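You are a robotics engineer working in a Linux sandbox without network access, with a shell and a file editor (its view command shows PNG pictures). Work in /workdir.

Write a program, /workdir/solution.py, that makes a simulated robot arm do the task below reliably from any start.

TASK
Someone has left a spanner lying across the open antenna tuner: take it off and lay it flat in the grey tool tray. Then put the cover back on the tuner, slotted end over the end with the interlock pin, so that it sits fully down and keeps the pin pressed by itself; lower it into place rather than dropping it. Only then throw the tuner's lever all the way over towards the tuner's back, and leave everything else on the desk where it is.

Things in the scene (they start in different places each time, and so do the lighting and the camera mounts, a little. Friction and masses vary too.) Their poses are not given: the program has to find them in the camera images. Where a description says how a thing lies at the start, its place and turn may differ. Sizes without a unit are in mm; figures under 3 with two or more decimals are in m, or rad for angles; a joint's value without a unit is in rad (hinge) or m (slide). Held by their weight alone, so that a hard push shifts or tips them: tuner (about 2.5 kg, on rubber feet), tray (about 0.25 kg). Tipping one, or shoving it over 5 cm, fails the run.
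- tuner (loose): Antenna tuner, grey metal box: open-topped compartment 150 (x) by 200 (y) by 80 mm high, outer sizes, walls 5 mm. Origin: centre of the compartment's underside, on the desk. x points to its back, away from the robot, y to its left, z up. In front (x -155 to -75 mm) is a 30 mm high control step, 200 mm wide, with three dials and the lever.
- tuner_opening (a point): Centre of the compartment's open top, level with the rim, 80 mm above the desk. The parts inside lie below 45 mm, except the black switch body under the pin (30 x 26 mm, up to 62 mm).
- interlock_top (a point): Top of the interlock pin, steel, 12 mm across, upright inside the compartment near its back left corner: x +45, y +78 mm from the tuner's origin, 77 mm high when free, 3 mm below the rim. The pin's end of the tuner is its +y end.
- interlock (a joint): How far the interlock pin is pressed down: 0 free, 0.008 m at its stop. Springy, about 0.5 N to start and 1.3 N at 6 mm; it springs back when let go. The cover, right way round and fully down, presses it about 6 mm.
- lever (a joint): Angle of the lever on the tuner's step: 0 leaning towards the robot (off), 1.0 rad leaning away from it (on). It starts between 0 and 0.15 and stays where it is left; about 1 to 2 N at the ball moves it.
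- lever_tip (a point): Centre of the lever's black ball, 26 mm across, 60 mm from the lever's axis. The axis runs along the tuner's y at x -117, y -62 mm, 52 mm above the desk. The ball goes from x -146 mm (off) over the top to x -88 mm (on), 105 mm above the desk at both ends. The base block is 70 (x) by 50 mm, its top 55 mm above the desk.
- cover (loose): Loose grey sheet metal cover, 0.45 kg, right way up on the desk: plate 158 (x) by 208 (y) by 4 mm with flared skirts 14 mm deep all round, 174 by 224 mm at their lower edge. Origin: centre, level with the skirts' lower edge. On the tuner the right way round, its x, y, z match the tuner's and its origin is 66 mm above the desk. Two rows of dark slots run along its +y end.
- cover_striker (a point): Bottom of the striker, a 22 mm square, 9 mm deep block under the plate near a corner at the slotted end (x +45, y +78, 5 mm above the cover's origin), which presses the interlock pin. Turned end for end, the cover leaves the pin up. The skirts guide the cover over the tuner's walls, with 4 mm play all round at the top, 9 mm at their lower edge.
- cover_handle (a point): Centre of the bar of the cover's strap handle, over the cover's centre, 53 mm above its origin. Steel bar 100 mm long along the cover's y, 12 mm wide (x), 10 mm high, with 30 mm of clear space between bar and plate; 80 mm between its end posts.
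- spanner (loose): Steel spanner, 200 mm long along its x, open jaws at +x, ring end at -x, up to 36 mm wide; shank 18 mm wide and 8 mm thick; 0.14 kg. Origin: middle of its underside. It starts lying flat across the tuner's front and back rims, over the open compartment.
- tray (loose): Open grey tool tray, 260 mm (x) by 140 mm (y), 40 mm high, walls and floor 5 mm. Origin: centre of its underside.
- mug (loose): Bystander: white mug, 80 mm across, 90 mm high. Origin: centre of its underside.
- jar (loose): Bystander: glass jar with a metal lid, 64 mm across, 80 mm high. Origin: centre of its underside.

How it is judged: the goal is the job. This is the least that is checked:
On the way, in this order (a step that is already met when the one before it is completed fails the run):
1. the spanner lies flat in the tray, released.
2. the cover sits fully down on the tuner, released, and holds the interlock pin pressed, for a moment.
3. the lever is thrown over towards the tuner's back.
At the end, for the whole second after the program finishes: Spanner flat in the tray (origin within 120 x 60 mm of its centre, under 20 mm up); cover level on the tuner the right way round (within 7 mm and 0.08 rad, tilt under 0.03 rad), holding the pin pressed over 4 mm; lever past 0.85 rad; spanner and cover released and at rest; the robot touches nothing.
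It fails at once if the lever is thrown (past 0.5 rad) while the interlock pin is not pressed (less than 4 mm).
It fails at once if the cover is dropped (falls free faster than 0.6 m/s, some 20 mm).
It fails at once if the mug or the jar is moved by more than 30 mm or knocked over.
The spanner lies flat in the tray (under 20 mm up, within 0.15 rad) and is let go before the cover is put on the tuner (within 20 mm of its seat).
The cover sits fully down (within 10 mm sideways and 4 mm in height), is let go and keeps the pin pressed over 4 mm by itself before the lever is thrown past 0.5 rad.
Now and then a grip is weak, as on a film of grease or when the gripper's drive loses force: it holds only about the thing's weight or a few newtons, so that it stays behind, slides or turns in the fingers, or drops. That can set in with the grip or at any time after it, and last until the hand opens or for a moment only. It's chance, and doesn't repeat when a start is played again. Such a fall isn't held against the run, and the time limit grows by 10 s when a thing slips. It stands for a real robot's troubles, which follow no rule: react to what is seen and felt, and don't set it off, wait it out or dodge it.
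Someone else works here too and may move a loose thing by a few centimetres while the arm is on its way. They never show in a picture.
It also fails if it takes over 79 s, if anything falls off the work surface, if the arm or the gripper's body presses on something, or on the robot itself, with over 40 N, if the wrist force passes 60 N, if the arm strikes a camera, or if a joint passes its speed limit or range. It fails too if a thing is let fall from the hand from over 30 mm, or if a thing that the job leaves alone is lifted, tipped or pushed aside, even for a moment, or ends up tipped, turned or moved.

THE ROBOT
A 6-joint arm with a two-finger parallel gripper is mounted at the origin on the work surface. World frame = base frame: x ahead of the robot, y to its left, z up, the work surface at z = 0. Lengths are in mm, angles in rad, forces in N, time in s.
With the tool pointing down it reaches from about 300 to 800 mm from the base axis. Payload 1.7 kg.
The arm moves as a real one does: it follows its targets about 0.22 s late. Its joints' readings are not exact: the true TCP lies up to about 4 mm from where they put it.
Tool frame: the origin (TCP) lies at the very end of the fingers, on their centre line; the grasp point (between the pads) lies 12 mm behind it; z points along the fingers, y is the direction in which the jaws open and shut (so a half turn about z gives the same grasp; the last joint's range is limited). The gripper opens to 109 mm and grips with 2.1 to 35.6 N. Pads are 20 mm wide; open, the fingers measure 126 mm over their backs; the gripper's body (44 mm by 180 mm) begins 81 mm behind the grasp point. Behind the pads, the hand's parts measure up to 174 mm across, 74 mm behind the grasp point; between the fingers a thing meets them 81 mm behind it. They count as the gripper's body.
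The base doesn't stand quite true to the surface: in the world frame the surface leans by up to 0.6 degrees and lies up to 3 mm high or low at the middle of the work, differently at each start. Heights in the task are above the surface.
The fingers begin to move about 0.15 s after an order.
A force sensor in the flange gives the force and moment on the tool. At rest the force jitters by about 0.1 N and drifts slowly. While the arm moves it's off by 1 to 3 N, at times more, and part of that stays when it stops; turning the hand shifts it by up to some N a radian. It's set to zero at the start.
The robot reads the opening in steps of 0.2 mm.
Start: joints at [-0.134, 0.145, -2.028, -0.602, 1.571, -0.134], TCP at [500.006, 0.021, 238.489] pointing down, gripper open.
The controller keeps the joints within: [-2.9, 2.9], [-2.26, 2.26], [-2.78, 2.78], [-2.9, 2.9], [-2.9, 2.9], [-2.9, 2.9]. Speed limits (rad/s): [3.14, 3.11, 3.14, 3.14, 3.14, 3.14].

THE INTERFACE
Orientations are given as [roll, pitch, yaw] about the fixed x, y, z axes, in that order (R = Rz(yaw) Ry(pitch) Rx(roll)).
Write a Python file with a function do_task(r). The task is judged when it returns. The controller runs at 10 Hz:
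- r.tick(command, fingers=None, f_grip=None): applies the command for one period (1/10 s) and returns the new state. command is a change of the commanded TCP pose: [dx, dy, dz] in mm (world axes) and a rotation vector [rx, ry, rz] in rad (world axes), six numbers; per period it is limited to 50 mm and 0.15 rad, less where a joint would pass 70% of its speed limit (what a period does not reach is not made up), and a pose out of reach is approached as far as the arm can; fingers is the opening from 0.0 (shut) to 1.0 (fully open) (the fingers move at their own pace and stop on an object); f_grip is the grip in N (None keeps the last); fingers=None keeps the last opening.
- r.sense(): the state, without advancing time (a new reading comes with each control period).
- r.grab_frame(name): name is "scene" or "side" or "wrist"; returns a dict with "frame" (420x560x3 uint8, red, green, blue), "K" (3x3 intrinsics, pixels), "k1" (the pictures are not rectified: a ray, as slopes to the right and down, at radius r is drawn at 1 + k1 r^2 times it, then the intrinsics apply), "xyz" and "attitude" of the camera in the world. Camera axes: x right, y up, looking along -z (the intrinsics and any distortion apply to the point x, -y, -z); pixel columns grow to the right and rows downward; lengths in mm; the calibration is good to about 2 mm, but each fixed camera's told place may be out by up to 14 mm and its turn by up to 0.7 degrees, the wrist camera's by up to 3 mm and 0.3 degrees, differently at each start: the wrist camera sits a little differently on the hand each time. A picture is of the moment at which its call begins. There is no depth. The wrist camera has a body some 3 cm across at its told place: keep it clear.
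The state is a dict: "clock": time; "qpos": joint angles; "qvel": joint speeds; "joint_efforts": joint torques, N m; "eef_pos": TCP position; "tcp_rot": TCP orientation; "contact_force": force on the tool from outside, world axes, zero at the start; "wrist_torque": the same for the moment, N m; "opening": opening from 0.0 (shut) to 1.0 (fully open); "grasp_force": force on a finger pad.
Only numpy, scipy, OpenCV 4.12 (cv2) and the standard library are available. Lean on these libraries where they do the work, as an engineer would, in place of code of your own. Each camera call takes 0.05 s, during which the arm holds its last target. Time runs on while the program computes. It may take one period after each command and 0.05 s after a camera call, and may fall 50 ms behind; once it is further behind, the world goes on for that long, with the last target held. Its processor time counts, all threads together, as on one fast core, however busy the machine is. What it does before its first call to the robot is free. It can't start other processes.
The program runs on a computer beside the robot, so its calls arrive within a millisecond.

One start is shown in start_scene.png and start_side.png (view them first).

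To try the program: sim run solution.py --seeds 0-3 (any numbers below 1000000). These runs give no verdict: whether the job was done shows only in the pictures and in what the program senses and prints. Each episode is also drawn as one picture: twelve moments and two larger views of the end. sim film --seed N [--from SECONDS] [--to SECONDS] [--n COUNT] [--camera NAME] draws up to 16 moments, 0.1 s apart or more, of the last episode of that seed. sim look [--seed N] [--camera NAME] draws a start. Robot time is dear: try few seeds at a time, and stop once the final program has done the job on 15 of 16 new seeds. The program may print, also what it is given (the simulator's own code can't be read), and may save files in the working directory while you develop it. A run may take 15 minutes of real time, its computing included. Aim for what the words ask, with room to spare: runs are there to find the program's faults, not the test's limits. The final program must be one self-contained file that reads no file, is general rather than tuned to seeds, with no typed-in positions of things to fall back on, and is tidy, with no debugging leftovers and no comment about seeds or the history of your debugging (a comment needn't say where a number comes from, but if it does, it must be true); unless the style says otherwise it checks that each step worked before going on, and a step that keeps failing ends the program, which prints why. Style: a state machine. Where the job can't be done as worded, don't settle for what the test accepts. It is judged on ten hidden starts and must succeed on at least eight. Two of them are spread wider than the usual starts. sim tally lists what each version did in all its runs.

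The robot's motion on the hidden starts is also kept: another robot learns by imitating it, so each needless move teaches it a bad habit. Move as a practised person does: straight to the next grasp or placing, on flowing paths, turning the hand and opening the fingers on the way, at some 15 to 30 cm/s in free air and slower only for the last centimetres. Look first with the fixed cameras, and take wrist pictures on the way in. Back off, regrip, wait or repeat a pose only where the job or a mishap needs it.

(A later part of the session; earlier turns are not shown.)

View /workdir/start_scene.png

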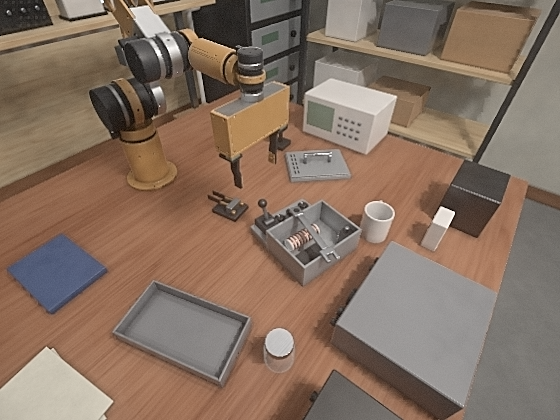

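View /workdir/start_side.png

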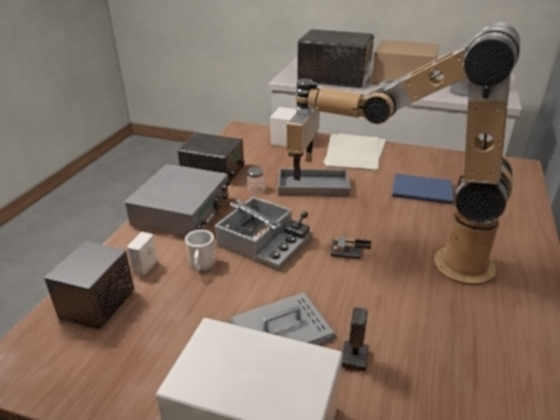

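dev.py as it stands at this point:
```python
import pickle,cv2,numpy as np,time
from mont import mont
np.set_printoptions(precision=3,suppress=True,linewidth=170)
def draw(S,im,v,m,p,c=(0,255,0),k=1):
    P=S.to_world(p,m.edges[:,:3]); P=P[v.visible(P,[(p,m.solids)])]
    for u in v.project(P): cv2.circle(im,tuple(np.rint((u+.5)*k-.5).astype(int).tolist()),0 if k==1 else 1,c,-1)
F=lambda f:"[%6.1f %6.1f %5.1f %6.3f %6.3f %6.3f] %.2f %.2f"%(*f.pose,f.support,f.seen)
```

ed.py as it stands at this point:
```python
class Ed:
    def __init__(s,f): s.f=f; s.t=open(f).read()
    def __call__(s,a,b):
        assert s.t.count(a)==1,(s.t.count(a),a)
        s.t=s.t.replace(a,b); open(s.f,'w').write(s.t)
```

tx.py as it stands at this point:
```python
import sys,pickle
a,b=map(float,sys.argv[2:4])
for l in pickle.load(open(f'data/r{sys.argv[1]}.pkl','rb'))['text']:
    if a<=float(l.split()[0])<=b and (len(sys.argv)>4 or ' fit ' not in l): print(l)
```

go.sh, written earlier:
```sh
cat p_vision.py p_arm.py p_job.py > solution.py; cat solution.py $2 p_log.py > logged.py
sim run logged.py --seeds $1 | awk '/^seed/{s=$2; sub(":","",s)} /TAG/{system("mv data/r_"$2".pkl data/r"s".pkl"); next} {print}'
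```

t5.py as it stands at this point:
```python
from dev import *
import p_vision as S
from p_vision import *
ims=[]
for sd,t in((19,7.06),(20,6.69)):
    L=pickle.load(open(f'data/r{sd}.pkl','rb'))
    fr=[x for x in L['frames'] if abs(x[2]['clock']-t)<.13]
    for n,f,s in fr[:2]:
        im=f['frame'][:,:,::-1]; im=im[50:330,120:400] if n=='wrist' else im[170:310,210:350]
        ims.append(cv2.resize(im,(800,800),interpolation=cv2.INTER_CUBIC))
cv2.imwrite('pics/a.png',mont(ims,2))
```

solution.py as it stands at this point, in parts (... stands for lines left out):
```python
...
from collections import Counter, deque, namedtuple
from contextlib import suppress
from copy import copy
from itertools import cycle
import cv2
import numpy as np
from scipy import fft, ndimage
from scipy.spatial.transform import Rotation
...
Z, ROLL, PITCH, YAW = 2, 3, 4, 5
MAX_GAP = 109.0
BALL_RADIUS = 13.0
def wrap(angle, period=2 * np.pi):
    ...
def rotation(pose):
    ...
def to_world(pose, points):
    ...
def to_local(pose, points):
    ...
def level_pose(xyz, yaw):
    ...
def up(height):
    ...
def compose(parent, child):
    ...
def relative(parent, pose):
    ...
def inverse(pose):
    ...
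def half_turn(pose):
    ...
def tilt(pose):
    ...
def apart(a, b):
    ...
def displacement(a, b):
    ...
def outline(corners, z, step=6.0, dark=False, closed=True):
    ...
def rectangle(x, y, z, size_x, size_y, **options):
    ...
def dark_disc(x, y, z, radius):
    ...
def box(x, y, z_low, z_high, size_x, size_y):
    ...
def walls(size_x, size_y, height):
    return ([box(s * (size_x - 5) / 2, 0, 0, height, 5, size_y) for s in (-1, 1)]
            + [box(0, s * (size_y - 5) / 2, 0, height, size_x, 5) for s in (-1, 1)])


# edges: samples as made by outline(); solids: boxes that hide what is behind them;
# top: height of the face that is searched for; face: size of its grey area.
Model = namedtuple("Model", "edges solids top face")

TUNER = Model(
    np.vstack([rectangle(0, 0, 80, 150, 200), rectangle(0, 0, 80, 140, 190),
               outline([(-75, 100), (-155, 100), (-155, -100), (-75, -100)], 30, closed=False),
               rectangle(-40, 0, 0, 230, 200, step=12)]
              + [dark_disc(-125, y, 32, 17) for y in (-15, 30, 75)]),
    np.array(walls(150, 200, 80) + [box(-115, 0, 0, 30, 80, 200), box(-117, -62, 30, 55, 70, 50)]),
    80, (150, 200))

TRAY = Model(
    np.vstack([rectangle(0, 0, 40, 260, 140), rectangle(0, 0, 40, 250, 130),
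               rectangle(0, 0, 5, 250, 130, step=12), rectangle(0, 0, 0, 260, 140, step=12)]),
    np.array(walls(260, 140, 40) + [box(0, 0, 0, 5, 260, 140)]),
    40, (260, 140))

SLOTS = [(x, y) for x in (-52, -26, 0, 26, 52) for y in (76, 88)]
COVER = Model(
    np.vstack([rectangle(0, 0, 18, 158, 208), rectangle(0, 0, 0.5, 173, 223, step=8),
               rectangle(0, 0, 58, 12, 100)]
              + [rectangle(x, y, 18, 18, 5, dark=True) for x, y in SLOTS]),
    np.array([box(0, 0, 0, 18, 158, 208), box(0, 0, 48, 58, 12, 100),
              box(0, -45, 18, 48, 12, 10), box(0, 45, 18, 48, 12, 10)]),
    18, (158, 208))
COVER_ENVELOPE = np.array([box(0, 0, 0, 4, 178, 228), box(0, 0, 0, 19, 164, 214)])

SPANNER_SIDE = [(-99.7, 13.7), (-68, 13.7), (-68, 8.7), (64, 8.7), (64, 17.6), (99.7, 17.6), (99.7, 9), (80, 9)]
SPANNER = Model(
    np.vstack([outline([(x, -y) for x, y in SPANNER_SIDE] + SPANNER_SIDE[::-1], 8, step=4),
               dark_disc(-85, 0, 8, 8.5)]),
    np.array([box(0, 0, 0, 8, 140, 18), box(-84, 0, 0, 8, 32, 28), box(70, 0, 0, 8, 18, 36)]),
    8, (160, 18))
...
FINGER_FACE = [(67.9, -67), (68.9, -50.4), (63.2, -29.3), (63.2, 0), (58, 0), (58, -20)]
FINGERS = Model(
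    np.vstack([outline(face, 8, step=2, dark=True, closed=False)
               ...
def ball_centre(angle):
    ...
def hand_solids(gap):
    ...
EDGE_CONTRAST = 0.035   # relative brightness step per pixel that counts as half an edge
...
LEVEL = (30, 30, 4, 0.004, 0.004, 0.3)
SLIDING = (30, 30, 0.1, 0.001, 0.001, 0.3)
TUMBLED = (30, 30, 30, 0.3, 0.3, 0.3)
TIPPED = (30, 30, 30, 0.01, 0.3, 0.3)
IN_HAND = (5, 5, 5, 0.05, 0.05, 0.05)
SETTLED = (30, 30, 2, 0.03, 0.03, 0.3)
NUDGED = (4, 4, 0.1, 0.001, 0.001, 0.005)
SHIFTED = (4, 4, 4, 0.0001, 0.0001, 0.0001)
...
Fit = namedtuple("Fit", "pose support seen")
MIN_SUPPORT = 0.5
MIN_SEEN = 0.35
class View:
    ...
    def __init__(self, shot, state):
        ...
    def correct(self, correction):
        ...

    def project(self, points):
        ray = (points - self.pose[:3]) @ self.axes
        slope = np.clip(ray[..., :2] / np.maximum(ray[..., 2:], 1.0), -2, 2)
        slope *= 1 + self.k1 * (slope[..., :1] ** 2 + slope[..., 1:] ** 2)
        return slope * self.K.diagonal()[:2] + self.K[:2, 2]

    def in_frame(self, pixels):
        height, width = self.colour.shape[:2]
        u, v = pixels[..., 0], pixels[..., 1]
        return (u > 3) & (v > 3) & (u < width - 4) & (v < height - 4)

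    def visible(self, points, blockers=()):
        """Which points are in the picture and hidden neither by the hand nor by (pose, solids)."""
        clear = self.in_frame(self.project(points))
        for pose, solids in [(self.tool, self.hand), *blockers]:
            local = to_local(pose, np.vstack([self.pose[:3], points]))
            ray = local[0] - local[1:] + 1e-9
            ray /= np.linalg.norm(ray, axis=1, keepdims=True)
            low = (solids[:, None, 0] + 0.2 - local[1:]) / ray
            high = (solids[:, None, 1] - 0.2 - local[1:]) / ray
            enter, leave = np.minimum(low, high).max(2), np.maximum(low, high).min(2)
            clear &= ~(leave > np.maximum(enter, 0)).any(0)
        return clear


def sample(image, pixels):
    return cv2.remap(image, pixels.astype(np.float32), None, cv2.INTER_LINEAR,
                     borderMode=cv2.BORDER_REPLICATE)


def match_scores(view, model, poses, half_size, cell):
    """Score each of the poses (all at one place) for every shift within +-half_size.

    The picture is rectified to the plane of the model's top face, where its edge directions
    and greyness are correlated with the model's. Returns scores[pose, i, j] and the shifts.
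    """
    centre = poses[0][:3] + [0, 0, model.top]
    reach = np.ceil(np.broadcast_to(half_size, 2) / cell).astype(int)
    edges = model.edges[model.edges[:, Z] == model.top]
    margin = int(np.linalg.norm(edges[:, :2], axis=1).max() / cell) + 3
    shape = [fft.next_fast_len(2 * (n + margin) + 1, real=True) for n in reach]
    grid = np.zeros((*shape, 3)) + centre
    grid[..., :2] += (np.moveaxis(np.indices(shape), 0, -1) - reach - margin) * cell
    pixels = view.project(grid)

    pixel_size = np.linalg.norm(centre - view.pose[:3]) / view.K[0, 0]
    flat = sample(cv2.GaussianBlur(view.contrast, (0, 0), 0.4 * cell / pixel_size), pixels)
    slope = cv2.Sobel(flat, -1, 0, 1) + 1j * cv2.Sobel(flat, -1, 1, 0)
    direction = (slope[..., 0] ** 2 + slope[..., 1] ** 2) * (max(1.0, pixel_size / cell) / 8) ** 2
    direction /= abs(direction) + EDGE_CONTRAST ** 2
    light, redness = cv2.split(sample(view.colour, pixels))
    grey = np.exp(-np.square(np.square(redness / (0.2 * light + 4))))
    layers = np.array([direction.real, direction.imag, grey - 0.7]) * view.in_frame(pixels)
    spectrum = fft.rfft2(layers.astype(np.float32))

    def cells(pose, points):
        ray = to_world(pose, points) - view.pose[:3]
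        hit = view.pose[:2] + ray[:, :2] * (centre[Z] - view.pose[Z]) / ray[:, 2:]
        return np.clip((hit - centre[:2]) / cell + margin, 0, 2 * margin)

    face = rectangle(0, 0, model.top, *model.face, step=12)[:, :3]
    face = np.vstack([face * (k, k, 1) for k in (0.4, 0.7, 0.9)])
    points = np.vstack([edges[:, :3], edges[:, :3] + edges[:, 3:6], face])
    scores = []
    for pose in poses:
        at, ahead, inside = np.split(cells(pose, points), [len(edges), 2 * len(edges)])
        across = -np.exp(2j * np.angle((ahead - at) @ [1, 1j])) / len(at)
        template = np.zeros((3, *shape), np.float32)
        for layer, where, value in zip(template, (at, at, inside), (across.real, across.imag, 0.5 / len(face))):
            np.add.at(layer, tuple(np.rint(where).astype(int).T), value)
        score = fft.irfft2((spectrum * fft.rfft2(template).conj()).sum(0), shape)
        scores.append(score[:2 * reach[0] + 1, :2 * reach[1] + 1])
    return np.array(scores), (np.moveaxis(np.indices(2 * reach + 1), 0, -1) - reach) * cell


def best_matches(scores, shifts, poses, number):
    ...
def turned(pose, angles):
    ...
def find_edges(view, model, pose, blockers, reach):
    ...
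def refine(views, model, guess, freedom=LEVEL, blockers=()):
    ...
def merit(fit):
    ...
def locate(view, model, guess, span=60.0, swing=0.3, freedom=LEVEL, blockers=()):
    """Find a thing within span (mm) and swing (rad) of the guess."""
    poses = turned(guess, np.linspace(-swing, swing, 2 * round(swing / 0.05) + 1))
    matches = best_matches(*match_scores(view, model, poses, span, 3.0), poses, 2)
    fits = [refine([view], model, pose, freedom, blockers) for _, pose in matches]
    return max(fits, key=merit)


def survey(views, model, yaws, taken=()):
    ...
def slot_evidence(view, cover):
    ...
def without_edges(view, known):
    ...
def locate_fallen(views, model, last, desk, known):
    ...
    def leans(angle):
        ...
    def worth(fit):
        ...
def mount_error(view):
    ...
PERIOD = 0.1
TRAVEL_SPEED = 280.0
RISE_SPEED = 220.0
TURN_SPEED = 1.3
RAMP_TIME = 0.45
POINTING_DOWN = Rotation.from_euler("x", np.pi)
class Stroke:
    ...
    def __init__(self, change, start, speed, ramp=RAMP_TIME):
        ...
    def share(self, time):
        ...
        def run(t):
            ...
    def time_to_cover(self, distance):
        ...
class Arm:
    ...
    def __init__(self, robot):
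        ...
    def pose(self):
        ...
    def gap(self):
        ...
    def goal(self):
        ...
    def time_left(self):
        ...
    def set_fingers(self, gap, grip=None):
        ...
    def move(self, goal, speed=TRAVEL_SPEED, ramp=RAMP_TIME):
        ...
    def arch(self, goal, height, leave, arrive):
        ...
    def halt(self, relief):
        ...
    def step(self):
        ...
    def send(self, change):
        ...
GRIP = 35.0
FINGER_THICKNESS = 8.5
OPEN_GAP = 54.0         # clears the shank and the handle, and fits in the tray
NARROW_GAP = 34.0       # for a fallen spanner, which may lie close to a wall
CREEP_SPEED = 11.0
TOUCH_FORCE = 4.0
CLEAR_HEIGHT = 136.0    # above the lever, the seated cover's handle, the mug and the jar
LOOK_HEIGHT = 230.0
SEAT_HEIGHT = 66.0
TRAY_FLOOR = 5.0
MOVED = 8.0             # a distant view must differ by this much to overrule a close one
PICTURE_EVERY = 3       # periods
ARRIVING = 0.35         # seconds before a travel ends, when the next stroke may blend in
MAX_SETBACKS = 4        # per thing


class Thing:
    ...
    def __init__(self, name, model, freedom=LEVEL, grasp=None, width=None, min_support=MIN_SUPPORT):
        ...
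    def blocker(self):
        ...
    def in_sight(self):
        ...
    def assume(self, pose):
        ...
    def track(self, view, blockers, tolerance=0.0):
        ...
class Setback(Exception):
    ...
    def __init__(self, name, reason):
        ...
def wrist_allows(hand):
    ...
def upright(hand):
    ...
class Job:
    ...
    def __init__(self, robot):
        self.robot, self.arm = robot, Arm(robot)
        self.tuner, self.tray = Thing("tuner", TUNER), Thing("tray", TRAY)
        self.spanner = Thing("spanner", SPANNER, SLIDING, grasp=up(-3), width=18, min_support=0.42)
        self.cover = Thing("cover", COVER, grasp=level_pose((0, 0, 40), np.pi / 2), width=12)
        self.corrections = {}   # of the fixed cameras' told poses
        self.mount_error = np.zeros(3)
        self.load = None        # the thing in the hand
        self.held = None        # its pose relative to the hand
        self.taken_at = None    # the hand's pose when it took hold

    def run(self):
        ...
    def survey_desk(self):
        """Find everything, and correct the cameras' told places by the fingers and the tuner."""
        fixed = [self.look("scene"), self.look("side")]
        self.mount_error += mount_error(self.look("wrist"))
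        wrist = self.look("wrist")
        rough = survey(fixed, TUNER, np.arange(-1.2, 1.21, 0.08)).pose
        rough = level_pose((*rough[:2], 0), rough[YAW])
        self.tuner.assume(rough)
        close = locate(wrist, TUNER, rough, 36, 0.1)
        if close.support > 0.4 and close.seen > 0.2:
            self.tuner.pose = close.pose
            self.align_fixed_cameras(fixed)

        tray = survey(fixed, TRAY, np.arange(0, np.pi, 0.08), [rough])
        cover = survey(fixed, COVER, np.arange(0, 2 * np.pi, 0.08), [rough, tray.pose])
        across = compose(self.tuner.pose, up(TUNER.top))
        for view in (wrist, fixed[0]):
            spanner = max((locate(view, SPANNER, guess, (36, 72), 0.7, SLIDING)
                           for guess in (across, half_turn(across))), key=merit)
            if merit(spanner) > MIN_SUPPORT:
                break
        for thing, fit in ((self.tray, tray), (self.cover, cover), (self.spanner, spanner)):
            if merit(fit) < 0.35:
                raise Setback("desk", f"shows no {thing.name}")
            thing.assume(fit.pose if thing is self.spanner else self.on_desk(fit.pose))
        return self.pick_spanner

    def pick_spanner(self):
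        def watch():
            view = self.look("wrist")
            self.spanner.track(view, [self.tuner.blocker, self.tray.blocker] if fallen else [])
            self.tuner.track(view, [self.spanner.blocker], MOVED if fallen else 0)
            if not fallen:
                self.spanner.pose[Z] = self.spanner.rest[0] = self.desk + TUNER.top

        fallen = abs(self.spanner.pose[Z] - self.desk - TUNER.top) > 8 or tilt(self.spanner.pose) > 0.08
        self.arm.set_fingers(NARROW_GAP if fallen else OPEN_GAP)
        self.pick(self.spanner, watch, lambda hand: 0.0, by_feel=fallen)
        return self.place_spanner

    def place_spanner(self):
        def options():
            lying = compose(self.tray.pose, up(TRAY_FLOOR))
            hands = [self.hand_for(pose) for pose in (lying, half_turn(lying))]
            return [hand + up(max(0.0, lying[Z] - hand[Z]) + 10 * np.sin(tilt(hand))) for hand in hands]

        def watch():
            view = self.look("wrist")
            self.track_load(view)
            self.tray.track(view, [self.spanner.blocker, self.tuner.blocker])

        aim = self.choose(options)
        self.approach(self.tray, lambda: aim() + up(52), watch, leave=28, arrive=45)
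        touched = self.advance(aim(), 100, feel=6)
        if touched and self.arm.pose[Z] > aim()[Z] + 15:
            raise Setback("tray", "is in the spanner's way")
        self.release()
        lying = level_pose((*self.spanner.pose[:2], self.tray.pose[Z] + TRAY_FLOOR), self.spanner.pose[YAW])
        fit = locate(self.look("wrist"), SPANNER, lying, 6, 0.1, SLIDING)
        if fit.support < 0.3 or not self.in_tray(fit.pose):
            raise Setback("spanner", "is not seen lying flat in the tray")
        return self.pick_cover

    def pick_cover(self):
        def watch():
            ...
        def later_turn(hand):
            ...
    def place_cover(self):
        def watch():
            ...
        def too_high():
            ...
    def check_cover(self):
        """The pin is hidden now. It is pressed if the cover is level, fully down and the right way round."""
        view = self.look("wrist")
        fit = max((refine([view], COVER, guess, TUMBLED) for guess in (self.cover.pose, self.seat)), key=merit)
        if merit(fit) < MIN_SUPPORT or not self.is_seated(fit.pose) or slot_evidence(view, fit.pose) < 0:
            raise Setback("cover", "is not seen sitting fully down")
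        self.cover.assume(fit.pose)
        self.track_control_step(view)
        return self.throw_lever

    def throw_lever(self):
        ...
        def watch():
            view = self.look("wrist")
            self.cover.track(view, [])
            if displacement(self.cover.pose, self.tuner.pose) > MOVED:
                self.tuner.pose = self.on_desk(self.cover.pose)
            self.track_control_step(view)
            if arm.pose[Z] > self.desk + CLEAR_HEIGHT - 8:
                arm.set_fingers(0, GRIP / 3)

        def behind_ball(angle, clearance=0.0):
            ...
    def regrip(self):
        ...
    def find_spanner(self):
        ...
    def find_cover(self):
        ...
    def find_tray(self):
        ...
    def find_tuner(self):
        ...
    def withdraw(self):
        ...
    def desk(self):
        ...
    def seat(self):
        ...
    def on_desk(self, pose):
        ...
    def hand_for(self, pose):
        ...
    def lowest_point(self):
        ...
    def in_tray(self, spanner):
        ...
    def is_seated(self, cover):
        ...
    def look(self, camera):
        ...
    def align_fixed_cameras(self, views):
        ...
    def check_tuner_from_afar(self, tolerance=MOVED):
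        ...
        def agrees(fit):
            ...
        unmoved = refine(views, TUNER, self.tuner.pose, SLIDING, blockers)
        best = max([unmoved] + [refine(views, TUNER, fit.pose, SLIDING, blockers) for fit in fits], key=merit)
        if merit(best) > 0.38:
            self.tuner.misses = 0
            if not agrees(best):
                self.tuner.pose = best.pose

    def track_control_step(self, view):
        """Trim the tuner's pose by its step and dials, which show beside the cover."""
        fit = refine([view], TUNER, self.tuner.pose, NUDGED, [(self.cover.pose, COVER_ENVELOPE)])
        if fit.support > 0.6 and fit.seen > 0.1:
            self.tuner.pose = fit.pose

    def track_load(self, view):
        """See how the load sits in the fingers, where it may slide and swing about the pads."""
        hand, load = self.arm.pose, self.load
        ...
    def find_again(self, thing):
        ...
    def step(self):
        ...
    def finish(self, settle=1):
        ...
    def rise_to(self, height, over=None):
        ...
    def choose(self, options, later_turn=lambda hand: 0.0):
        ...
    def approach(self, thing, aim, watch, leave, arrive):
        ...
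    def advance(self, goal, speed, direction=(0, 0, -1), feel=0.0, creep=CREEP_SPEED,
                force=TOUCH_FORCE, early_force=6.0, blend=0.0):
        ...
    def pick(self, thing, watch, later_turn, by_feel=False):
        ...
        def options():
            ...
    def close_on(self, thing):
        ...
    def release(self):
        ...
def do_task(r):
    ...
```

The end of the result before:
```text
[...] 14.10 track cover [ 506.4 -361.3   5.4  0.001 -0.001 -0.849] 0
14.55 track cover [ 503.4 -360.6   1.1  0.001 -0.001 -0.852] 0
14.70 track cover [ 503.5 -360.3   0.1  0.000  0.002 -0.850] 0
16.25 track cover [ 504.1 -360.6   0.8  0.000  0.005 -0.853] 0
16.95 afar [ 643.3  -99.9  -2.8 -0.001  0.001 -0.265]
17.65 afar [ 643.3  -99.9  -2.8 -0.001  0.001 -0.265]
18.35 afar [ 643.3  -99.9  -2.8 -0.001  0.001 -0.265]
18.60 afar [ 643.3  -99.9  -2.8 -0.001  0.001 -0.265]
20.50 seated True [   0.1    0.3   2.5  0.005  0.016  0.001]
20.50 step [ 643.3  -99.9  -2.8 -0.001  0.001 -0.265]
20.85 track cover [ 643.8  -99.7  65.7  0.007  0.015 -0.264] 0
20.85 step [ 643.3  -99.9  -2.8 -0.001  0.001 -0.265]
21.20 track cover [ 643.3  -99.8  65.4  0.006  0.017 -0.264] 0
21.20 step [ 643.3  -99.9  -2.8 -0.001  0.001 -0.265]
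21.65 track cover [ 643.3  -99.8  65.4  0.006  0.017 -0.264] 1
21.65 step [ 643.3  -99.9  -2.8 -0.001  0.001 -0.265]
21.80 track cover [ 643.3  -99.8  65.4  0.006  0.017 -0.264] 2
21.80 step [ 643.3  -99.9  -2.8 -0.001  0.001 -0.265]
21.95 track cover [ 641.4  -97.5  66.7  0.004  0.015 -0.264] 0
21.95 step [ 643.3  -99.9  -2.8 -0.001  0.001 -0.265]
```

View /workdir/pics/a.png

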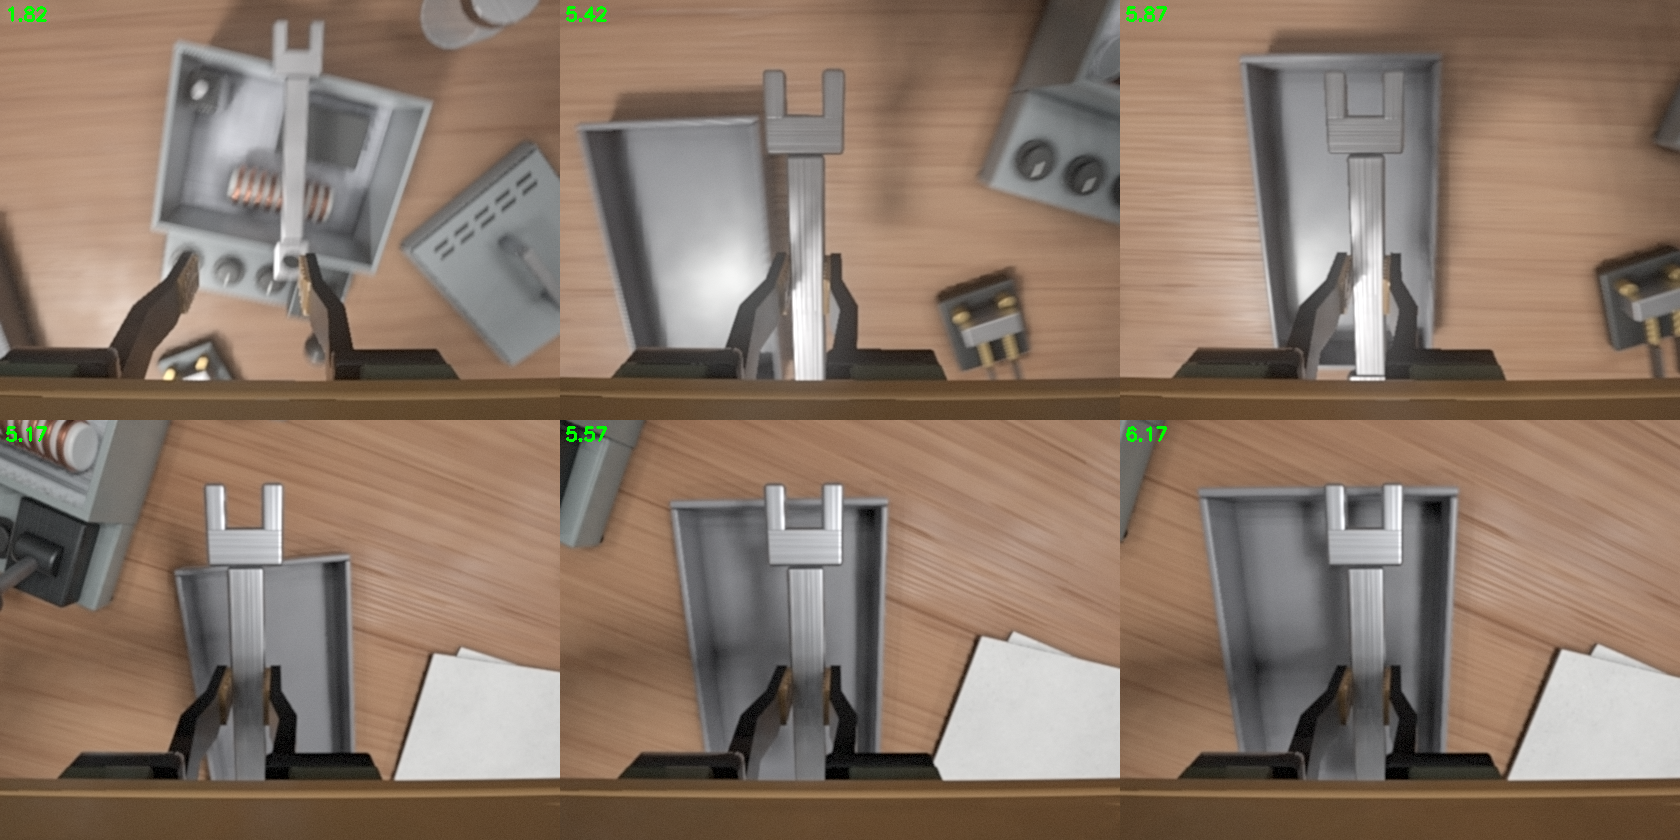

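```bash
cd /workdir; cat > t8.py <<'E'
from dev import *
from solution import *
import re
g=np.random.default_rng(0); res=[]
P=lambda l:np.array(re.search(r'\[(.*?)\]',l).group(1).split(),float)
for sd in (100,101,102,103,104,105,0,1,3,5,6,7,8,9,10,11,12,13,15,16,17,18,20,21):
    L=pickle.load(open(f'data/r{sd}.pkl','rb')); T=[l for l in L['text'] if 'track tray' in l]
    H=[l for l in L['text'] if ' held ' in l and P(l)[2]>-20]; t1=float(H[-1].split()[0]); held=P(H[0])
    true=P([l for l in T if float(l.split()[0])<=t1][-1]); t1=min(t1,{100:6.1,102:5.6}.get(sd,99))
    fr=[x for x in L['frames'] if x[0]=='wrist' and t1-.9<x[2]['clock']<t1+.03]; out=[]
    for n,f,s in fr:
        v=View(f,s); hand=compose(v.tool,np.array([0,0,0,np.pi,0,0])); B=[(compose(hand,held),SPANNER.solids)]; e=[]
        for k in range(4):
            a=g.uniform(0,6.3); guess=true+[30*np.cos(a),30*np.sin(a),0,0,0,0]
            fit=locate(v,TRAY,guess,66,.4,LEVEL,B); e.append((apart(fit.pose,true),merit(fit)))
        res+=e; out.append(' '.join('%2.0f/%.2f'%x for x in e))
    print(sd,' | '.join(out))
r=np.array(res); print('good',(r[:,0]<12).mean(), 'good&>.4',((r[:,0]<12)&(r[:,1]>.4)).mean(),'bad&>.4',((r[:,0]>=12)&(r[:,1]>.4)).mean())
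E
export OMP_NUM_THREADS=1; python3 t8.py | tail -1
python3 - <<'E'
from ed import Ed
R=Ed('p_vision.py')
R("def match_scores(view, model, poses, half_size, cell):","def match_scores(view, model, poses, half_size, cell, blockers=()):")
R('''    layers = np.array([direction.real, direction.imag, grey - 0.7]) * view.in_frame(pixels)
''','''    coarse = cv2.resize(grid, None, fx=1 / 3, fy=1 / 3)
    clear = view.visible(coarse.reshape(-1, 3), blockers).reshape(coarse.shape[:2])
    clear = cv2.resize(clear.astype(np.float32), shape[::-1]) > 0.7
    layers = np.array([direction.real, direction.imag, grey - 0.7]) * clear
''')
R("match_scores(view, model, poses, span, 3.0), poses, 2)","match_scores(view, model, poses, span, 3.0, blockers), poses, 3)")
a=R.t.index("    def in_frame"); b=R.t.index("    def visible")
R(R.t[a:b],"")
R("        clear = self.in_frame(self.project(points))\n","        pixels = self.project(points)\n        clear = ((pixels > 3) & (pixels < np.array(self.colour.shape[1::-1]) - 4)).all(1)\n")
R("box(70, 0, 0, 8, 18, 36)","box(82, 0, 0, 8, 36, 36)")
R=Ed('p_job.py')
R('''            self.tuner.pose = close.pose
''','''            self.tuner.assume(close.pose)
''')
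R("MOVED if fallen else 0)","MOVED if self.corrections else 0)")
R('''by_feel=fallen)
''','''by_feel=fallen)
        if not fallen:   # at rest right over the tuner, the hand gets the truest picture of it
            self.trim_tuner(self.look("wrist"), self.spanner.blocker)
''')
R('''    def track_control_step(self, view):
        """Trim the tuner's pose by its step and dials, which show beside the cover."""
        fit = refine([view], TUNER, self.tuner.pose, NUDGED, [(self.cover.pose, COVER_ENVELOPE)])
        if fit.support > 0.6''','''    def trim_tuner(self, view, blocker):
        """Correct the tuner's pose a little by the part of it that a close picture shows."""
        fit = refine([view], TUNER, self.tuner.pose, NUDGED, [blocker])
        if fit.support > 0.55''')
R.t=R.t.replace("self.track_control_step(view)","self.trim_tuner(view, (self.cover.pose, COVER_ENVELOPE))")
R("aim(), 100, feel=6","aim(), 100, feel=7")
R('Thing("tray", TRAY)','Thing("tray", TRAY, min_support=0.4)')
R("a distant view must differ by this much to overrule a close one","a distant or moving view must differ by this much to overrule a close, still one")
E
cat p_vision.py p_arm.py p_job.py > solution.py; python3 t8.py
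```

```text
good 0.8566666666666667 good&>.4 0.8566666666666667 bad&>.4 0.09333333333333334
100  6/0.53  5/0.48  5/0.48  6/0.52 |  4/0.51  4/0.50  4/0.51  4/0.50 |  2/0.48  7/0.44  2/0.50  2/0.51
101  1/0.63  1/0.62  1/0.62  4/0.55 |  1/0.56  2/0.59  2/0.56  2/0.56 |  2/0.62  2/0.62  2/0.62  2/0.62 |  6/0.64  1/0.66  1/0.68  1/0.68
102  3/0.59  3/0.59  3/0.59  3/0.59 |  2/0.66  2/0.68  2/0.67  2/0.66 |  1/0.73  1/0.72  1/0.72  1/0.71 |  1/0.61  1/0.59  1/0.60  1/0.60
103  7/0.57  7/0.58  7/0.58  7/0.57 |  1/0.65  4/0.60  1/0.66  1/0.65 |  1/0.57  1/0.57  2/0.56  1/0.57
104  4/0.60 20/0.34  4/0.61 20/0.34 |  3/0.74  3/0.73  3/0.73  7/0.69 |  2/0.68  2/0.68  2/0.68  2/0.68
105 29/0.63 29/0.63 29/0.63 29/0.63 |  4/0.65  4/0.63  4/0.67 10/0.54 |  3/0.60 30/0.61 26/0.60 30/0.61 | 47/0.59 24/0.60 24/0.59 36/0.59
0  5/0.70  5/0.71  5/0.71  5/0.70 |  2/0.69  2/0.69  3/0.76  3/0.76 |  2/0.61  2/0.61  2/0.61  2/0.61
1  2/0.65  2/0.65  2/0.65  2/0.65 |  2/0.65  5/0.57  2/0.64  2/0.64 | 36/0.65 31/0.64  3/0.63  3/0.64
3  3/0.63  5/0.57  3/0.63  3/0.63 |  1/0.72  1/0.72  1/0.72  1/0.72 |  0/0.68  0/0.67  0/0.68  0/0.68
5 47/0.21 38/0.18 38/0.16 33/0.20 |  2/0.61  2/0.59  2/0.60  2/0.60 |  2/0.62  2/0.61  2/0.61  2/0.62
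6  2/0.63  2/0.63  3/0.69  2/0.63 |  1/0.75  1/0.75  6/0.66  1/0.75 |  1/0.65  8/0.59  1/0.64 65/0.65
7  3/0.75  3/0.75  3/0.75  3/0.75 |  1/0.75  1/0.76  1/0.75  1/0.76 |  1/0.75  1/0.75  1/0.75  1/0.75
8  3/0.64  4/0.56  4/0.57  8/0.52 |  1/0.72  1/0.72  1/0.72  1/0.72 |  2/0.71  2/0.71  2/0.71  2/0.71
9 24/0.39 24/0.42 24/0.40 24/0.40 |  1/0.67  4/0.62  4/0.62  1/0.67 |  4/0.53  4/0.52  4/0.53  4/0.52
10  4/0.70  4/0.70  4/0.70  4/0.70 |  5/0.56  5/0.54  2/0.52  2/0.52 | 11/0.61  7/0.63 11/0.61 11/0.61
11  6/0.46  4/0.46  4/0.41  6/0.45 |  3/0.82  3/0.81  3/0.82  3/0.82 |  3/0.62  3/0.62  3/0.62  3/0.62
12  4/0.70  4/0.70  4/0.69  4/0.69 |  2/0.71  3/0.70  3/0.70  3/0.71 |  1/0.64  3/0.62  1/0.64  1/0.63
13  3/0.65  3/0.65  3/0.65  3/0.65 |  1/0.55  1/0.55  1/0.55  1/0.55 |  1/0.55  1/0.56  1/0.55  1/0.55
15  2/0.47  2/0.47  2/0.47  2/0.46 |  2/0.60  2/0.60  2/0.59  2/0.60 |  3/0.57  3/0.57  3/0.58  3/0.57
16  1/0.66  1/0.66  1/0.66  1/0.66 |  1/0.63  1/0.62  1/0.62  1/0.62 |  2/0.64 47/0.55  2/0.65  2/0.64
17  4/0.73  4/0.73  4/0.73  8/0.68 |  3/0.72  3/0.72  3/0.72  3/0.72 | 26/0.75 14/0.74 14/0.74 30/0.73
18  1/0.67  1/0.66  1/0.66  1/0.67 |  2/0.77  1/0.77  1/0.77  2/0.76 |  6/0.68  2/0.67  6/0.68  2/0.67
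20  3/0.75  3/0.75  3/0.75  3/0.75 |  1/0.71  1/0.71  1/0.71  1/0.71 |  0/0.68  0/0.68  0/0.68  0/0.68
21  5/0.63  5/0.63  5/0.63  5/0.63 |  2/0.72  2/0.72  2/0.72  1/0.73 |  1/0.62  1/0.62  1/0.61  1/0.61
good 0.9033333333333333 good&>.4 0.9033333333333333 bad&>.4 0.07
```

```bash
cd /workdir; python3 - <<'E'
from ed import Ed
R=Ed('p_job.py')
R('''            self.tray.track(view, [self.spanner.blocker, self.tuner.blocker])
''','''            self.tray.track(view, [self.spanner.blocker, self.tuner.blocker])
            if self.arm.time_left < ARRIVING:
                self.check_tray_from_afar()
''')
R('''    def check_tuner_from_afar(''','''    def check_tray_from_afar(self):
        """From close by, the wrist camera misses the tray's ends; the scene camera sees all of it."""
        fit = locate(self.look("scene"), TRAY, self.tray.pose, blockers=[self.spanner.blocker, self.tuner.blocker])
        if merit(fit) > 0.6 and apart(fit.pose, self.tray.pose) > 2 * MOVED:
            self.tray.pose[:2] = fit.pose[:2]

    def check_tuner_from_afar(''')
R=Ed('p_dbg.py'); R("after(Job,'track_control_step',lambda r,j,v:","after(Job,'check_tray_from_afar',lambda r,j:Q('trayafar',_F(j.tray.pose)))\n    after(Job,'trim_tuner',lambda r,j,v,b:")
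E
bash go.sh 106-113 | grep -v drawn; for s in 106 107 108 109 110 111 112 113; do echo $s; python3 tx.py $s 0 99 all | grep -B3 -m1 -E " step " | tail -3;  python3 tx.py $s 0 99 all | grep -B4 -m1 trayafar | head -2; done
```

```text
seed 106: ran (22.98 s, 0.68 s of it while the program computed)
  peaks (forces smoothed over 0.04 s; joint_speed as a share of its limit): {'wrist_N': 20.12, 'joint_speed': 0.52}
  printed:
     7.98 touch True [ 2.5  0.9 -1.5]
     8.28 in_tray True [  -1.4   -9.7   5.0 -0.000  0.001  3.139]
    17.03 touch True [ 1.6 -0.3  2.2]
    20.63 touch True [-0.9 -0.1  0.1]
    21.53 cover [  -0.2   -1.1   0.8 -0.013 -0.012 -0.001] [1]
    Done: spanner in the tray, cover seated, lever thrown.
seed 107: ran (23.77 s, 0.62 s of it while the program computed)
  peaks (forces smoothed over 0.04 s; joint_speed as a share of its limit): {'wrist_N': 15.38, 'joint_speed': 0.27}
  printed:
     7.67 touch True [1.7 0.7 2. ]
     7.97 in_tray True [   0.5   -0.8   5.0 -0.000  0.000  0.012]
    17.73 touch True [ 2.1 -0.3  0.7]
    21.43 touch True [0.6 0.1 0.2]
    22.32 cover [   0.2    0.1   0.7  0.005  0.017  0.002] [1]
    Done: spanner in the tray, cover seated, lever thrown.
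seed 108: ran (22.05 s, 0.7 s of it while the program computed)
  peaks (forces smoothed over 0.04 s; joint_speed as a share of its limit): {'wrist_N': 20.74, 'joint_speed': 0.28}; upsets: ['tray was moved 27 mm at 1.9 s']
  printed:
     6.85 touch True [ 1.5 -0.7 -1.5]
     7.15 in_tray True [  -0.6   -6.8   5.0  0.001  0.001  3.140]
    16.10 touch True [ 2.  -0.3  0.5]
    19.70 touch True [-0.9  0.1  0.2]
    20.60 cover [  -0.9   -0.1   2.1  0.006  0.010  0.001] [1]
    Done: spanner in the tray, cover seated, lever thrown.
seed 109: ran (23.92 s, 0.72 s of it while the program computed)
  peaks (forces smoothed over 0.04 s; joint_speed as a share of its limit): {'wrist_N': 22.09, 'joint_speed': 0.32}
  printed:
     7.97 touch True [ 1.   0.5 -0.8]
     8.27 in_tray True [   0.2   -7.7   5.0  0.001  0.000  0.003]
    17.97 touch True [ 2.1 -0.3  0.8]
    21.57 touch True [-1.1  0.1  0.1]
    22.47 cover [  -0.9   -0.7   1.3 -0.002 -0.005 -0.004] [1]
    Done: spanner in the tray, cover seated, lever thrown.
seed 110: ran (22.9 s, 0.7 s of it while the program computed)
  peaks (forces smoothed over 0.04 s; joint_speed as a share of its limit): {'wrist_N': 18.59, 'joint_speed': 0.5}
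  printed:
     6.78 touch True [0.6 0.3 7. ]
     7.08 in_tray True [   1.1    0.7   5.0 -0.001  0.002 -0.028]
    16.95 touch True [ 1.8 -0.1  0.3]
    20.55 touch True [-0.8 -0.1  0.2]
    21.45 cover [   1.9    0.4   0.2 -0.009 -0.015 -0.001] [1]
    Done: spanner in the tray, cover seated, lever thrown.
seed 111: ran (24.27 s, 0.78 s of it while the program computed)
  peaks (forces smoothed over 0.04 s; joint_speed as a share of its limit): {'wrist_N': 22.06, 'joint_speed': 0.34}
  printed:
     7.29 touch True [ 1.  -0.7  2.5]
     7.59 in_tray True [   1.0   -1.0   5.0 -0.000  0.000  0.003]
    18.23 touch True [ 2.1 -0.2  0.5]
    21.93 touch True [0.2 0.1 0.2]
    22.82 cover [   1.4    0.1  -0.2 -0.021 -0.006  0.001] [1]
    Done: spanner in the tray, cover seated, lever thrown.
seed 112: ran (24.19 s, 0.69 s of it while the program computed)
  peaks (forces smoothed over 0.04 s; joint_speed as a share of its limit): {'wrist_N': 13.33, 'joint_speed': 0.31}
  printed:
     7.74 touch True [ 2.2 -1.5 -0.1]
     8.04 in_tray True [  -0.9   -6.8   5.0  0.000  0.000 -0.000]
    17.94 touch True [ 1.9 -0.2  0.5]
    21.84 touch True [ 3.  -0.7  0.3]
    22.74 cover [  -1.3    1.2   5.0 -0.018 -0.023  0.006] [1]
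    Done: spanner in the tray, cover seated, lever thrown.
seed 113: ran (23.67 s, 0.57 s of it while the program computed)
  peaks (forces smoothed over 0.04 s; joint_speed as a share of its limit): {'wrist_N': 18.66, 'joint_speed': 0.5}
  printed:
     7.42 touch True [ 1.7 -1.1 -1.1]
     7.72 in_tray True [   1.7   -1.4   5.0  0.001  0.000  0.010]
    17.73 touch True [ 2.  -0.2  0.5]
    21.32 touch True [-0.7 -0.2  0.3]
    22.23 cover [   0.1    0.2   1.4  0.002  0.002 -0.005] [1]
    Done: spanner in the tray, cover seated, lever thrown.
8 run
106
 1.88 track tuner [ 628.8  -44.0   1.1  0.000 -0.003 -0.012] 0
 3.43       fit 1 tuner [ 626.8  -46.5   1.1  0.001 -0.003 -0.010] 0.77 0.27
 3.43 step [ 626.8  -46.5   1.1  0.001 -0.003 -0.010]
 5.88 track tray [ 500.9  312.9   1.8 -0.000  0.000  2.792] 0
 5.88       fit 1 tray [ 498.2  310.6   2.4 -0.000 -0.000  2.800] 0.84 0.67
107
 1.73 track tuner [ 619.8  -37.7   1.5  0.000 -0.002  0.157] 0
 3.27       fit 1 tuner [ 617.5  -40.8   1.5  0.000 -0.001  0.157] 0.73 0.24
 3.27 step [ 617.5  -40.8   1.5  0.000 -0.001  0.157]
 5.97 track tray [ 514.7  375.2  -1.1  0.000 -0.000  0.398] 0
 5.97       fit 1 tray [ 507.7  371.0  -5.5 -0.000 -0.001  0.395] 0.75 0.81
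108
 1.80 track tuner [ 604.0  -37.4   3.6 -0.000 -0.004 -0.080] 0
 3.35       fit 1 tuner [ 602.3  -39.0   3.6 -0.000 -0.004 -0.079] 0.70 0.23
 3.35 step [ 602.3  -39.0   3.6 -0.000 -0.004 -0.079]
 4.85 track tray [ 550.5 -300.8   1.5  0.001  0.001  2.900] 0
 4.85       fit 1 tray [ 554.3 -301.0   3.5  0.001  0.001  2.898] 0.78 0.53
109
 1.82 track tuner [ 633.0  -35.7   4.9 -0.001 -0.004 -0.093] 0
 3.37       fit 1 tuner [ 630.9  -37.1   4.9 -0.001 -0.004 -0.092] 0.59 0.30
 3.37 step [ 630.9  -37.1   4.9 -0.001 -0.004 -0.092]
 6.07 track tray [ 595.4  392.5  -0.4 -0.001 -0.000  0.248] 0
 6.07       fit 1 tray [ 592.7  393.6  -2.0  0.000 -0.001  0.245] 0.74 0.78
110
 1.73 track tuner [ 625.1   53.1   2.9 -0.000 -0.005  0.013] 0
 3.27       fit 1 tuner [ 625.4   51.2   2.8 -0.000 -0.005  0.014] 0.77 0.34
 3.27 step [ 625.4   51.2   2.8 -0.000 -0.005  0.014]
 5.38 track tray [ 459.0  358.8   1.6  0.000 -0.001  0.126] 0
 5.38       fit 1 tray [ 455.5  351.7  -4.3  0.000 -0.002  0.143] 0.70 0.82
111
 1.79 track tuner [ 578.6   20.5   4.2 -0.001 -0.003 -0.229] 0
 3.34       fit 1 tuner [ 578.1   18.9   4.1 -0.001 -0.002 -0.229] 0.72 0.34
 3.34 step [ 578.1   18.9   4.1 -0.001 -0.002 -0.229]
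 5.69 track tray [ 384.5 -328.9   4.2  0.000 -0.000  0.170] 0
 5.69       fit 1 tray [ 390.3 -328.0   2.8  0.001 -0.001  0.165] 0.73 0.68
112
 1.79 track tuner [ 640.1   -2.7  -0.0 -0.001 -0.004 -0.275] 0
 3.34       fit 1 tuner [ 639.5   -5.2  -0.0 -0.001 -0.004 -0.274] 0.79 0.33
 3.34 step [ 639.5   -5.2  -0.0 -0.001 -0.004 -0.274]
 5.54 track tray [ 573.0 -387.4  -1.0  0.000 -0.001  0.026] 0
 5.54       fit 1 tray [ 576.6 -380.9  -1.5 -0.001 -0.001  0.017] 0.79 0.54
113
 1.68 track tuner [ 600.3   -9.8   3.4 -0.000 -0.002  0.078] 0
 3.23       fit 1 tuner [ 600.3  -10.5   3.3 -0.000 -0.001  0.078] 0.79 0.31
 3.23 step [ 600.3  -10.5   3.3 -0.000 -0.001  0.078]
 5.42 track tray [ 451.4 -308.5   1.6 -0.001  0.000  0.192] 0
 5.42       fit 1 tray [ 456.0 -309.7   1.5 -0.001 -0.000  0.193] 0.70 0.63
```

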